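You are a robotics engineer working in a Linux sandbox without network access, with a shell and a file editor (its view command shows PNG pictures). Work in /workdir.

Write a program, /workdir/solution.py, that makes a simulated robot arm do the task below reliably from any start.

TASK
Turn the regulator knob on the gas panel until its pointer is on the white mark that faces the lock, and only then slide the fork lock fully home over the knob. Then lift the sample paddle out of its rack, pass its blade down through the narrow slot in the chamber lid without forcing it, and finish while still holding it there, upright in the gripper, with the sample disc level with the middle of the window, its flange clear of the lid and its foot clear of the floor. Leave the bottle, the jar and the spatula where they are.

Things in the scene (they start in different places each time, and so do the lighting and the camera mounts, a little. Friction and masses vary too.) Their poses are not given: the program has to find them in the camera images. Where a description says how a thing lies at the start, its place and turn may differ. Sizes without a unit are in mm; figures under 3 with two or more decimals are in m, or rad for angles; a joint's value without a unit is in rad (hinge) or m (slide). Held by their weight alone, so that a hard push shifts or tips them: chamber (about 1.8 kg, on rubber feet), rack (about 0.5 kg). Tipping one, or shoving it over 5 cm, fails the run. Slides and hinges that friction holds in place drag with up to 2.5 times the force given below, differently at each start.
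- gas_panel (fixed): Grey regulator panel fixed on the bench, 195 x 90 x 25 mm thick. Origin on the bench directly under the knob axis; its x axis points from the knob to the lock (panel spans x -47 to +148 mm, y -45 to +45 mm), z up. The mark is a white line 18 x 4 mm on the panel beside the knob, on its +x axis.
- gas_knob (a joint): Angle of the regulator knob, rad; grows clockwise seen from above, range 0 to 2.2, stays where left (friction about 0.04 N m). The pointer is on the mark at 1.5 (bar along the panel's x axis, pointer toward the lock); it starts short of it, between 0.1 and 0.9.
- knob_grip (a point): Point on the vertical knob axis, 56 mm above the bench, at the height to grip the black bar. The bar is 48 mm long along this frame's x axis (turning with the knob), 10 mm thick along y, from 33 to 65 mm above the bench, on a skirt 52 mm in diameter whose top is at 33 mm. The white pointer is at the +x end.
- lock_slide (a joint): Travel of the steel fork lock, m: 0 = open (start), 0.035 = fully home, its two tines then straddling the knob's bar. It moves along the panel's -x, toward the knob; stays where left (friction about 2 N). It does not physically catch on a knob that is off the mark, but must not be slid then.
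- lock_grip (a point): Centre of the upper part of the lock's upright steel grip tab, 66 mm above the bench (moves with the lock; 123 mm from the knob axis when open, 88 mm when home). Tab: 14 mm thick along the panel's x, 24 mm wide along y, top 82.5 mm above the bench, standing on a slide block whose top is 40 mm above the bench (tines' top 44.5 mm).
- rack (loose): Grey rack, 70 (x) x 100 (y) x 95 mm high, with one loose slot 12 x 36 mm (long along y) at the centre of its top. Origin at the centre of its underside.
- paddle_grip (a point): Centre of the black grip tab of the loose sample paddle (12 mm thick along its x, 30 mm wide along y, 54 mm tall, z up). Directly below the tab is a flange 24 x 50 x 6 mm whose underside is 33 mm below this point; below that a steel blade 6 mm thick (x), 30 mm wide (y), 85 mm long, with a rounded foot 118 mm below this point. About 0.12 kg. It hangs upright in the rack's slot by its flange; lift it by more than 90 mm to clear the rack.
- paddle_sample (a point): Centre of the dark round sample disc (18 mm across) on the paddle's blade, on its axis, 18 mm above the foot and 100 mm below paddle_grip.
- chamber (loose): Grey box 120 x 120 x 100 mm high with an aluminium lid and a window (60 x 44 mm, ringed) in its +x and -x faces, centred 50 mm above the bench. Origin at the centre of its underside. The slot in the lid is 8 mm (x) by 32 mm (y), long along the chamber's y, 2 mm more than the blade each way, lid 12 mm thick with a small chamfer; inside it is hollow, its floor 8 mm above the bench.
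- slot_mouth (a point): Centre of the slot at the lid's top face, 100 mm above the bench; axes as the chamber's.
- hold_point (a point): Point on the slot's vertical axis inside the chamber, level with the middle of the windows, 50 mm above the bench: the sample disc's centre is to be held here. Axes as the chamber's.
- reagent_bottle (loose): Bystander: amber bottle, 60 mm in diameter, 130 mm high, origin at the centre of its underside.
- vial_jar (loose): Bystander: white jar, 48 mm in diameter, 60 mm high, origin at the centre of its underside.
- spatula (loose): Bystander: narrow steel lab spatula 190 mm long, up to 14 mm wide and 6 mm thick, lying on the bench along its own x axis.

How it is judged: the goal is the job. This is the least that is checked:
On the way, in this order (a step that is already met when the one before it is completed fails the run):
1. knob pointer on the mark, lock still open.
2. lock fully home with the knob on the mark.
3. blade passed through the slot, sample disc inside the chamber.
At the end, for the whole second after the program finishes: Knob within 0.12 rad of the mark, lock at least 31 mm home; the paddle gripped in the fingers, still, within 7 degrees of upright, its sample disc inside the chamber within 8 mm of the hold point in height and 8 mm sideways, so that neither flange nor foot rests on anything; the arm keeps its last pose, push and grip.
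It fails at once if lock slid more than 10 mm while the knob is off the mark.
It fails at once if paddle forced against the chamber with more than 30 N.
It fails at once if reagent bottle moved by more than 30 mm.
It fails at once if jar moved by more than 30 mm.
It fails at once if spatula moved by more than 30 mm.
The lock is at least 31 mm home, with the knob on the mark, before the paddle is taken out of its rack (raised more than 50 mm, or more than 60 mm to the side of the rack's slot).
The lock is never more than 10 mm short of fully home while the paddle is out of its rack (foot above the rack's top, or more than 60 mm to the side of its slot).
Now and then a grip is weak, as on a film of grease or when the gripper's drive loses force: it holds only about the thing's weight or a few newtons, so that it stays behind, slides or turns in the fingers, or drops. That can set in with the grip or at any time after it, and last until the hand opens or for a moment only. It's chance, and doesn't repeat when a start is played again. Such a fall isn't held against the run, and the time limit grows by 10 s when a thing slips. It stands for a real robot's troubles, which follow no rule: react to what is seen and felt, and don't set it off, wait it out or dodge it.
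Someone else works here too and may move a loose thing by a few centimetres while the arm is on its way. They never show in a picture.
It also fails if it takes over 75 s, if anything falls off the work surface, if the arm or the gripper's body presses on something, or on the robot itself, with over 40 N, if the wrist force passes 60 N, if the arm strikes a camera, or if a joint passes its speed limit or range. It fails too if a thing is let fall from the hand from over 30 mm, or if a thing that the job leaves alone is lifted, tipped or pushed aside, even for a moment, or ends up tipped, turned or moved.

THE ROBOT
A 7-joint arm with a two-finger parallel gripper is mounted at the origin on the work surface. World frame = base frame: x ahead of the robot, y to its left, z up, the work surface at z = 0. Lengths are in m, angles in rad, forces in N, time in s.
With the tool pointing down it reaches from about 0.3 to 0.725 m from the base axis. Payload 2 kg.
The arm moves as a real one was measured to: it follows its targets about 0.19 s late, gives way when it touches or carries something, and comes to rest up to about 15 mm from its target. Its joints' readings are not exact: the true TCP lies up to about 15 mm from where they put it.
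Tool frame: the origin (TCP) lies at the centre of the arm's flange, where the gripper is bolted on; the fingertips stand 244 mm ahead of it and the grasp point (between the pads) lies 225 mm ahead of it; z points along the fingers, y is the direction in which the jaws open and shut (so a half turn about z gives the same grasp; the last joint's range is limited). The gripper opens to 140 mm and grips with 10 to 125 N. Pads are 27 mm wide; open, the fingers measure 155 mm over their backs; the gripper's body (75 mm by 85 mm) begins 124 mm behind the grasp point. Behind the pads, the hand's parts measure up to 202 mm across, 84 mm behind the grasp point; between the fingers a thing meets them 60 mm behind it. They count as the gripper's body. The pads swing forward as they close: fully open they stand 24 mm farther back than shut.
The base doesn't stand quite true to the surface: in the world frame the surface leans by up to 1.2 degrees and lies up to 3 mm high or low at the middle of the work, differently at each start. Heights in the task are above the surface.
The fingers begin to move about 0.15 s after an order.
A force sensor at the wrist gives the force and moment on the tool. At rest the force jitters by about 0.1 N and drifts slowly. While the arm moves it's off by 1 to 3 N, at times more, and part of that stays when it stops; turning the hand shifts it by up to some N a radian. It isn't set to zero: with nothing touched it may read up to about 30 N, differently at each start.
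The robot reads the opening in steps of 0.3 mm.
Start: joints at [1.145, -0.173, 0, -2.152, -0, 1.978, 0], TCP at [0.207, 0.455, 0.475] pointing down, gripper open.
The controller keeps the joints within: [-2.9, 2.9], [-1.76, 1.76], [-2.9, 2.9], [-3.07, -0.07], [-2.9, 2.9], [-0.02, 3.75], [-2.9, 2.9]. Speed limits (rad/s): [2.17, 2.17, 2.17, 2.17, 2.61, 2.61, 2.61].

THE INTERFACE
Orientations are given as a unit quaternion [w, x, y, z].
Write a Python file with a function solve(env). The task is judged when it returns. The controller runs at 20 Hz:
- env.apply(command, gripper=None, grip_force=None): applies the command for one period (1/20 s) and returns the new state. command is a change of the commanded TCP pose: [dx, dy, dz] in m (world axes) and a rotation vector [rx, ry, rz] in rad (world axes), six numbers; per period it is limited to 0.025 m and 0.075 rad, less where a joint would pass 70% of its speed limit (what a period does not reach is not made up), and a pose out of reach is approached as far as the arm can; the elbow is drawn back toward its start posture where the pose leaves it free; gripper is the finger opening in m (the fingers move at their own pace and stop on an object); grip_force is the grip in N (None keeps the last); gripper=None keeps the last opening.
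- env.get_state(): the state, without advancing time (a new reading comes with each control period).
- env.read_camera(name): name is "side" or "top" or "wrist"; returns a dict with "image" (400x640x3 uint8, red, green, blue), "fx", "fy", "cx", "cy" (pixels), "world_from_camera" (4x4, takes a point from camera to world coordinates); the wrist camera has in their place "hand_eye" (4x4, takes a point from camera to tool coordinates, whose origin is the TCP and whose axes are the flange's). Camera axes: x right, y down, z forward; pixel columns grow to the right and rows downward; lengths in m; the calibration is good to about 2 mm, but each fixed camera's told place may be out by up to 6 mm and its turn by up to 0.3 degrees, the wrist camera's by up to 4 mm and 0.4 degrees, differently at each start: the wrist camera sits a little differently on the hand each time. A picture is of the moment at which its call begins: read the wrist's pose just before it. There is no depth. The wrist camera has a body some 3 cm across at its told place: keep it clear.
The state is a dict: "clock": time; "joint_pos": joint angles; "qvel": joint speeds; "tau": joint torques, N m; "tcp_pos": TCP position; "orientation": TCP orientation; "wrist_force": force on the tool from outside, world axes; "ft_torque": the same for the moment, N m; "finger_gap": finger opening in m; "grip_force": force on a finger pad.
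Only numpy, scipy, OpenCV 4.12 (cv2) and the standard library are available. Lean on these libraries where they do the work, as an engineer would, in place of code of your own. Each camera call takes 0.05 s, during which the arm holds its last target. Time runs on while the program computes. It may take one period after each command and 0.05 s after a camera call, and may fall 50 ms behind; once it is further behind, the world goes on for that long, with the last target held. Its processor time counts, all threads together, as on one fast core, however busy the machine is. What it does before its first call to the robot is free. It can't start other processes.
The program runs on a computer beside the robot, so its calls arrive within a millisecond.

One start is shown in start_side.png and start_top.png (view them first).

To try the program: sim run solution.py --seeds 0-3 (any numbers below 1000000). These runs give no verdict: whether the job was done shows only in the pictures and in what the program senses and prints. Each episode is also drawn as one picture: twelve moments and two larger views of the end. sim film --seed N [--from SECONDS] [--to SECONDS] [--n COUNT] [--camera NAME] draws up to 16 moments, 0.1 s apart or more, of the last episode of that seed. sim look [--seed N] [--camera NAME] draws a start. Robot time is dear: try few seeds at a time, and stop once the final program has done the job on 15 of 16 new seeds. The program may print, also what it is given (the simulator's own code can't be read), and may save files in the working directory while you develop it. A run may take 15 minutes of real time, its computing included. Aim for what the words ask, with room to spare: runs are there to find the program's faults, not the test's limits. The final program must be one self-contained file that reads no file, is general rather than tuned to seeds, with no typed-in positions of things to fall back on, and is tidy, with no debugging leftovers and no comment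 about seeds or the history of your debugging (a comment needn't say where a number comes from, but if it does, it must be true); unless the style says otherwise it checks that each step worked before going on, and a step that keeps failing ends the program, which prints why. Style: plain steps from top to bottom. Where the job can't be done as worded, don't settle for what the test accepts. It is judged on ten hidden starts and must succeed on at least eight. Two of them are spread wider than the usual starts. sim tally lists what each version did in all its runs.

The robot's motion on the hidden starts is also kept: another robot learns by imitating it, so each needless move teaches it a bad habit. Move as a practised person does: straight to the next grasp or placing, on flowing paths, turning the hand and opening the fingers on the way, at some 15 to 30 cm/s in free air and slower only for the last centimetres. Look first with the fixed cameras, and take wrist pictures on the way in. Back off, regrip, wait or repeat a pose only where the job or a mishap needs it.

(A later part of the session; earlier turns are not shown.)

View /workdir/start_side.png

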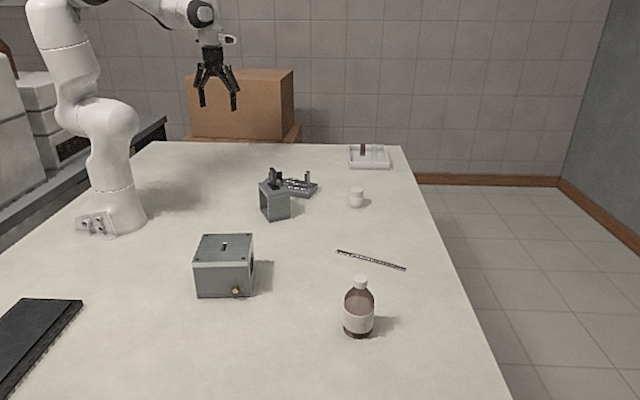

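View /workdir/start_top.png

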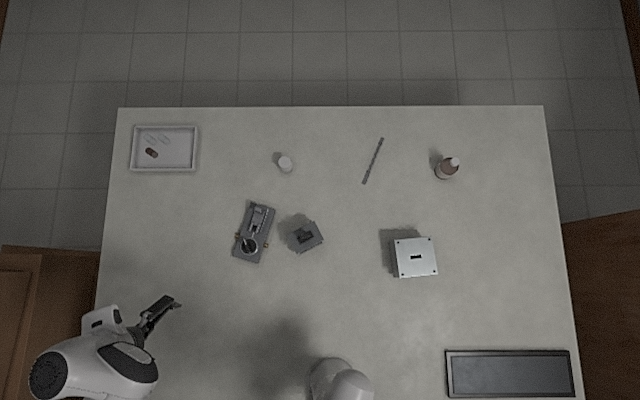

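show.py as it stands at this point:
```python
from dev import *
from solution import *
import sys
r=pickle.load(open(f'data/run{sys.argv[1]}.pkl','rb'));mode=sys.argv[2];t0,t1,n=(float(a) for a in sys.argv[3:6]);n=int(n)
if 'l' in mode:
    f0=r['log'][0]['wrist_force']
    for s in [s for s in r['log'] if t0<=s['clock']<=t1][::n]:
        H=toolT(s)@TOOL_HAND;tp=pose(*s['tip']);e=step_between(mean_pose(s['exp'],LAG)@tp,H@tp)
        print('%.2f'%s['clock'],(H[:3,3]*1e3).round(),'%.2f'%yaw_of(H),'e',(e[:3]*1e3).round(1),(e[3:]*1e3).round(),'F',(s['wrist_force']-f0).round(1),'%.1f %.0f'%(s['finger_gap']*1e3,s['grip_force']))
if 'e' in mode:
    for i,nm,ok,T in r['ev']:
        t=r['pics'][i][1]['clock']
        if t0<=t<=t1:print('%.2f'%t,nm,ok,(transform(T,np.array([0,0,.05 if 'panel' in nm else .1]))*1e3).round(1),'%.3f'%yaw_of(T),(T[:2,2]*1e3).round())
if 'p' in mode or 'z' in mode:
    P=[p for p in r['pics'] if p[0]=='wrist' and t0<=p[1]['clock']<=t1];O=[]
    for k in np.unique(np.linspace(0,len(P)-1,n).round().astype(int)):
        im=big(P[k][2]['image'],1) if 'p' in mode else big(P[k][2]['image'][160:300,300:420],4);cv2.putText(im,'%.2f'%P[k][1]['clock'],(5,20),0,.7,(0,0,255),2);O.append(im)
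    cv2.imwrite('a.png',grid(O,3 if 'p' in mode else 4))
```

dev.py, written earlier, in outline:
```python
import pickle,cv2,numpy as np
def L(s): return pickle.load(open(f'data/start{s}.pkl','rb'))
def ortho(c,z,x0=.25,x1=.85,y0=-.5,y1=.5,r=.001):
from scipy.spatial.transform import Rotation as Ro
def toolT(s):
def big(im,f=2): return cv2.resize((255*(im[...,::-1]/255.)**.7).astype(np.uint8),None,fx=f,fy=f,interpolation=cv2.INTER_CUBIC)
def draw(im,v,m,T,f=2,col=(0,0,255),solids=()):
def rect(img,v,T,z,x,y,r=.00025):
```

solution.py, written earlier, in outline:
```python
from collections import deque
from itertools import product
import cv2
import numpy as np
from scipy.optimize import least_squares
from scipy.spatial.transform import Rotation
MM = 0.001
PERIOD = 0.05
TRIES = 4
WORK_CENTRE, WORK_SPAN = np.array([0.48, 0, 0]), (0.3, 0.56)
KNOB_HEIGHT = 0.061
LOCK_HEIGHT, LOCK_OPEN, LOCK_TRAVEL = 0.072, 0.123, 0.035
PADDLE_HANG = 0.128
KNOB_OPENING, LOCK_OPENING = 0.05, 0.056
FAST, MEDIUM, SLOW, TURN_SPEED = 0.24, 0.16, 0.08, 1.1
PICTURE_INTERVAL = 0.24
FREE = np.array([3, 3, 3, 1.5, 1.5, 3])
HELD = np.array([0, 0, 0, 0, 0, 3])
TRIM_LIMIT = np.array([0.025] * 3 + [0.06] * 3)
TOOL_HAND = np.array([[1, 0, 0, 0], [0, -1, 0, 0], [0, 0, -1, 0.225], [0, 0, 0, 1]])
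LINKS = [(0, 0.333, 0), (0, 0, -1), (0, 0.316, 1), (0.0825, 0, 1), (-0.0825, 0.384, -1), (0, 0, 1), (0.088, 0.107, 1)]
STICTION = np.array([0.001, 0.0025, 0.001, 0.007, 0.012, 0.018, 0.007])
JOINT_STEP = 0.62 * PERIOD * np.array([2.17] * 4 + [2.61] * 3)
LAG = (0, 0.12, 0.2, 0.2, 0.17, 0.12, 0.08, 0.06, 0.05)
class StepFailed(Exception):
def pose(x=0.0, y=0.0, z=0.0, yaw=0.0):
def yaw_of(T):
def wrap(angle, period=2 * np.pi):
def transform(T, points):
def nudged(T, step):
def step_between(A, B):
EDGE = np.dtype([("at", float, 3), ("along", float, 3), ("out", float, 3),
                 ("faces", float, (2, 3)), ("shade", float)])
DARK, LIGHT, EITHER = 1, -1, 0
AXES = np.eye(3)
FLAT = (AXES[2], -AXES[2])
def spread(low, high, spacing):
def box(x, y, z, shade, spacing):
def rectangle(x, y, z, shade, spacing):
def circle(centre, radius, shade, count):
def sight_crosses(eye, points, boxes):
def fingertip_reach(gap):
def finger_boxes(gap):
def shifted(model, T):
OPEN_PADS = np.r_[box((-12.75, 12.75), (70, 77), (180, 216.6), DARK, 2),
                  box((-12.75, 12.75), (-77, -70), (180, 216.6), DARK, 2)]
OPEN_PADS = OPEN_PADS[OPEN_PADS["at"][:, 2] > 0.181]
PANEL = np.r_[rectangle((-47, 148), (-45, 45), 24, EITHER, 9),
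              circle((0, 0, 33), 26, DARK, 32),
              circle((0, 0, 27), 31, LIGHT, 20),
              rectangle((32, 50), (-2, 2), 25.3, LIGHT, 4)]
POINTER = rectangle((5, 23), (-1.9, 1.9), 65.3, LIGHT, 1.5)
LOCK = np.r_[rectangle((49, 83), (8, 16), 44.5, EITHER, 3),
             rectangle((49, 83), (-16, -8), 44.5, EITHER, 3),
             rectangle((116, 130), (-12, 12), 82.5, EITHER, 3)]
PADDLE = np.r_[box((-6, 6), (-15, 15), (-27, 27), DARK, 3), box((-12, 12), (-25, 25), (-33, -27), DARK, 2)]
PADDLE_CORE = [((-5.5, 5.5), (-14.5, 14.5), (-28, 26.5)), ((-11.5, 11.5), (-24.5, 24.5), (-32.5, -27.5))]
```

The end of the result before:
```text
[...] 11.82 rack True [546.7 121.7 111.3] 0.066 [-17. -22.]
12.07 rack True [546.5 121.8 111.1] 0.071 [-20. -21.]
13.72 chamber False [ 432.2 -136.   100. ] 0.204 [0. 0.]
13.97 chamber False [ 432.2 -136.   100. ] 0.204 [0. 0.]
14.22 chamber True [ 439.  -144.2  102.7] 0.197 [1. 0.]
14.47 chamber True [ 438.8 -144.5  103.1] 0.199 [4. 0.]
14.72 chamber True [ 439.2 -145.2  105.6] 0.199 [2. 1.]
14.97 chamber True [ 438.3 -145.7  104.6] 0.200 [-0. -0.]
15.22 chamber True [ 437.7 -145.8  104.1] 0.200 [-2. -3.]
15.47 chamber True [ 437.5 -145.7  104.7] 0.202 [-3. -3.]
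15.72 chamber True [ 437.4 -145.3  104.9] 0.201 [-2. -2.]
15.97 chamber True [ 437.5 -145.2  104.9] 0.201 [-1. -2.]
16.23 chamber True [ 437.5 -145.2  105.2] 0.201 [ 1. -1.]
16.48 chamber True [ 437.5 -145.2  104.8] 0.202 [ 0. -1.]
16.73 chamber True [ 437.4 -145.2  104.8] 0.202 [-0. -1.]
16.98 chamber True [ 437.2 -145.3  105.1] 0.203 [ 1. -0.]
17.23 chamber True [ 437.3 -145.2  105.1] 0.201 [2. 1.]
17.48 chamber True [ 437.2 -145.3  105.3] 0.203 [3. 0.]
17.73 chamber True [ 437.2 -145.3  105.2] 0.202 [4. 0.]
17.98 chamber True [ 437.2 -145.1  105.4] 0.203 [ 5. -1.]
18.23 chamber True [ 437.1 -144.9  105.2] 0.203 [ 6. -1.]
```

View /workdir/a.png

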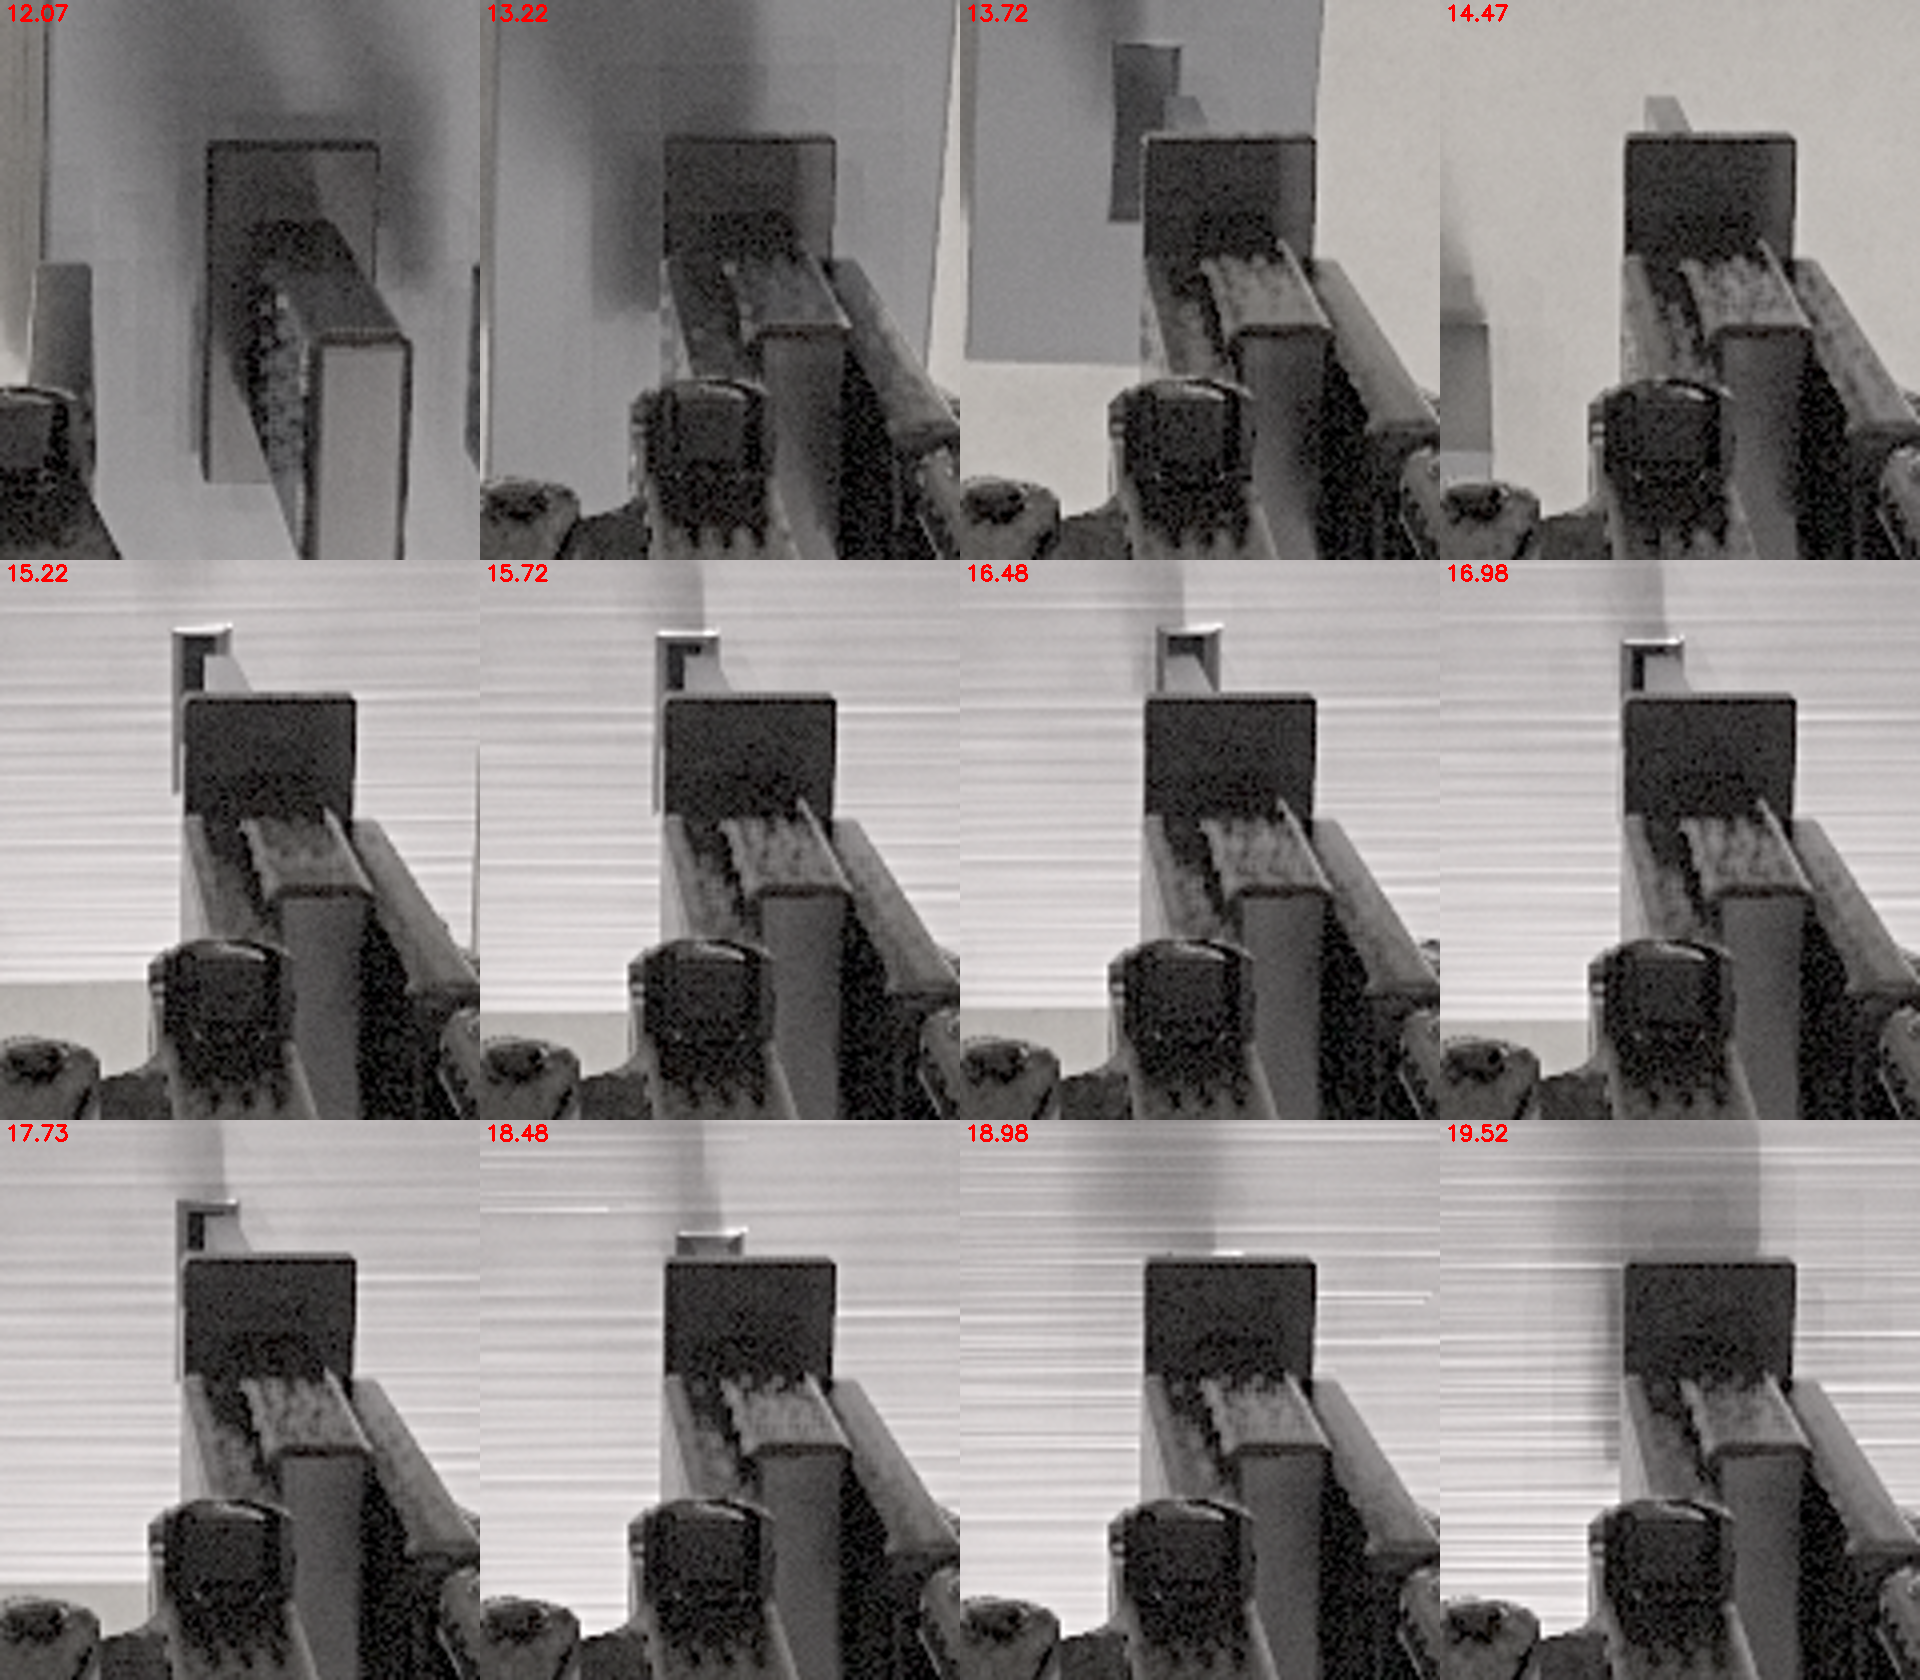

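```bash
cd /workdir; python3 show.py 1 le 11 30 5 | cut -c1-120; python3 - <<'E'
from dev import *
from solution import *
O=[]
for sd,ts in ((0,(1.5,2.5,4.83,10.3)),(1,(2.5,11.5))):
  r=pickle.load(open(f'data/run{sd}.pkl','rb'))
  for t in ts:
    i,nm,ok,T=min(r['ev'],key=lambda e:abs(r['pics'][e[0]][1]['clock']-t));_,s,w=r['pics'][i];v=View(w,toolT(s)@r['he'],toolT(s),s['finger_gap'])
    im=w['image'].copy();im[v.clear==0,2]+=30;im=big(im);draw(im,v,PANEL if 'pan' in nm else RACK,T);O.append(im[150:750,400:1040])
cv2.imwrite('a.png',grid(O,3))
E
```

View /workdir/a.png

```text
11.03 [526.  98. 140.] 1.41 e [-2.6 -1.5  0.2] [-4.  2.  8.] F [-0.1  0.2 -0.3] 49.9 0
11.32 [529. 102. 135.] 1.41 e [0.6 0.8 1.2] [-0. -4. 13.] F [ 0.6  1.  -0.3] 49.9 0
11.57 [531. 103. 136.] 1.41 e [2.6 1.5 2.4] [ 2. -9.  8.] F [ 1.   0.3 -0.5] 10.4 59
11.88 [531. 102. 136.] 1.40 e [2.8 0.9 0.7] [ 2. -9.  0.] F [ 0.6  0.4 -1.5] 10.4 59
12.18 [529. 102. 154.] 1.40 e [ 0.5  1.  -9.9] [1. 6. 0.] F [-0.2  1.1 -2.4] 10.4 59
12.53 [529. 104. 216.] 1.40 e [ 1.   2.3 -2.4] [8. 3. 1.] F [-0.3  0.6  0.5] 10.4 59
12.82 [529.  96. 259.] 1.40 e [1.1 5.7 0.3] [ 8. -2. -6.] F [0.9 2.1 0.8] 10.4 59
13.12 [532.  34. 263.] 1.41 e [ 4.2  0.1 -3.2] [  1.   1. -13.] F [ 1.1  3.1 -0.3] 10.4 59
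13.43 [531. -42. 262.] 1.42 e [ 3.2 -3.7 -1.7] [  3.   3. -15.] F [ 1.  -0.  -2.5] 10.4 59
13.78 [ 525. -124.  264.] 1.45 e [-2.9 -2.   1.8] [  3.  -7. -12.] F [ 1.1 -1.3 -0.8] 10.4 60
14.07 [ 525. -193.  263.] 1.46 e [-7.9 -2.4 -0.6] [ -3.  -5. -14.] F [ 0.8 -0.3 -1.4] 10.4 60
14.38 [ 530. -224.  255.] 1.47 e [-6.3 -2.6 -1.5] [ -1.   0. -12.] F [-0.6 -0.1 -0.9] 10.4 60
14.68 [ 537. -220.  238.] 1.48 e [ 0.4  3.6 -1.5] [-2.  9.  0.] F [ 1.5  1.3 -1.7] 10.4 60
15.03 [ 537. -225.  231.] 1.48 e [ 1.6 -1.1 -0.7] [-2.  8. -2.] F [ 0.5 -0.1 -1.5] 10.4 60
15.32 [ 539. -224.  231.] 1.48 e [ 3.7  0.  -0.6] [-1.  5.  1.] F [ 0.7  0.6 -2.1] 10.4 60
15.62 [ 539. -224.  231.] 1.48 e [ 4.2  0.3 -0.3] [0. 3. 1.] F [ 0.2  0.6 -1.9] 10.4 60
15.93 [ 537. -226.  232.] 1.48 e [ 2.1 -2.1  0.8] [ 2.  1. -3.] F [ 0.2  0.8 -1.7] 10.4 60
16.27 [ 536. -222.  231.] 1.49 e [1.4 2.4 0.2] [ 5. -0.  3.] F [ 0.5  1.  -1.4] 10.4 60
16.57 [ 534. -226.  231.] 1.48 e [-0.5 -0.9  0.1] [ 6. -1. -3.] F [ 0.5  0.8 -1.4] 10.4 60
16.88 [ 533. -224.  225.] 1.48 e [-0.7  0.9 -0.5] [ 6. -2. -0.] F [ 0.8  1.  -1. ] 10.4 60
17.18 [ 533. -223.  218.] 1.49 e [-0.3  1.6  1.2] [ 3. -5.  4.] F [ 1.5  1.7 -1.3] 10.4 59
17.52 [ 533. -223.  209.] 1.49 e [-0.6  1.3  2.6] [ 2. -8.  3.] F [ 2.   2.  -0.9] 10.4 60
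17.82 [ 533. -222.  193.] 1.49 e [-0.5  1.5  1. ] [ 1. -7.  4.] F [ 1.9  2.7 -0.8] 10.4 59
18.12 [ 533. -222.  174.] 1.49 e [-0.5  1.8 -0.3] [ 0. -6.  5.] F [ 1.9  2.1 -0.4] 10.4 60
18.43 [ 533. -221.  158.] 1.49 e [-0.5  2.1 -0.8] [-0. -6.  5.] F [ 1.7  2.4 -0.9] 10.4 60
18.77 [ 533. -221.  155.] 1.48 e [-0.5  2.3 -0.2] [ 2. -6.  1.] F [ 1.9  2.1 -1.2] 10.4 59
19.07 [ 533. -222.  155.] 1.48 e [-0.5  2.4 -0.3] [ 3. -6. -1.] F [ 2.1  1.8 -1. ] 10.4 59
19.38 [ 533. -222.  155.] 1.48 e [-0.5  2.5 -0.3] [ 4. -6. -1.] F [ 2.   1.5 -1. ] 10.4 59
19.68 [ 533. -222.  155.] 1.48 e [-0.4  2.6 -0.3] [ 4. -7. -1.] F [ 1.8  1.4 -0.9] 10.4 59
20.02 [ 533. -222.  155.] 1.48 e [-0.4  2.7 -0.3] [ 5. -7. -2.] F [ 1.9  1.3 -1.4] 10.4 59
11.03 rack True [527.8 100.7 105.9] -0.150 [-7.  8.]
12.68 chamber False [ 527.1 -206.2  100. ] -0.086 [0. 0.]
12.93 chamber False [ 527.1 -206.2  100. ] -0.086 [0. 0.]
13.18 chamber False [ 527.1 -206.2  100. ] -0.086 [0. 0.]
13.43 chamber True [ 537.1 -222.8  106.5] -0.088 [ 1. -0.]
13.68 chamber True [ 536.2 -223.3  106.6] -0.090 [ 3. -2.]
13.93 chamber True [ 535.4 -224.2  107.2] -0.089 [ 4. -1.]
14.18 chamber True [ 534.5 -224.5  105.6] -0.089 [4. 2.]
14.43 chamber True [ 534.2 -224.4  105.1] -0.089 [5. 4.]
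14.68 chamber True [ 534.4 -224.1  105. ] -0.089 [5. 7.]
14.93 chamber True [ 534.4 -223.9  105.3] -0.087 [ 5. 10.]
15.18 chamber True [ 534.3 -223.9  105.1] -0.088 [ 5. 12.]
15.43 chamber True [ 534.3 -223.9  105.1] -0.088 [ 4. 14.]
15.68 chamber True [ 534.4 -223.9  105.1] -0.087 [ 4. 15.]
15.93 chamber True [ 534.3 -223.9  105.4] -0.088 [ 3. 17.]
16.18 chamber True [ 534.3 -223.9  105.1] -0.088 [ 2. 18.]
16.43 chamber True [ 534.3 -224.   105.4] -0.088 [ 1. 20.]
16.68 chamber True [ 534.4 -223.9  105.3] -0.088 [ 1. 20.]
16.93 chamber True [ 534.4 -223.7  105.1] -0.088 [-0. 21.]
17.18 chamber True [ 534.4 -223.6  105.2] -0.088 [-2. 22.]
```

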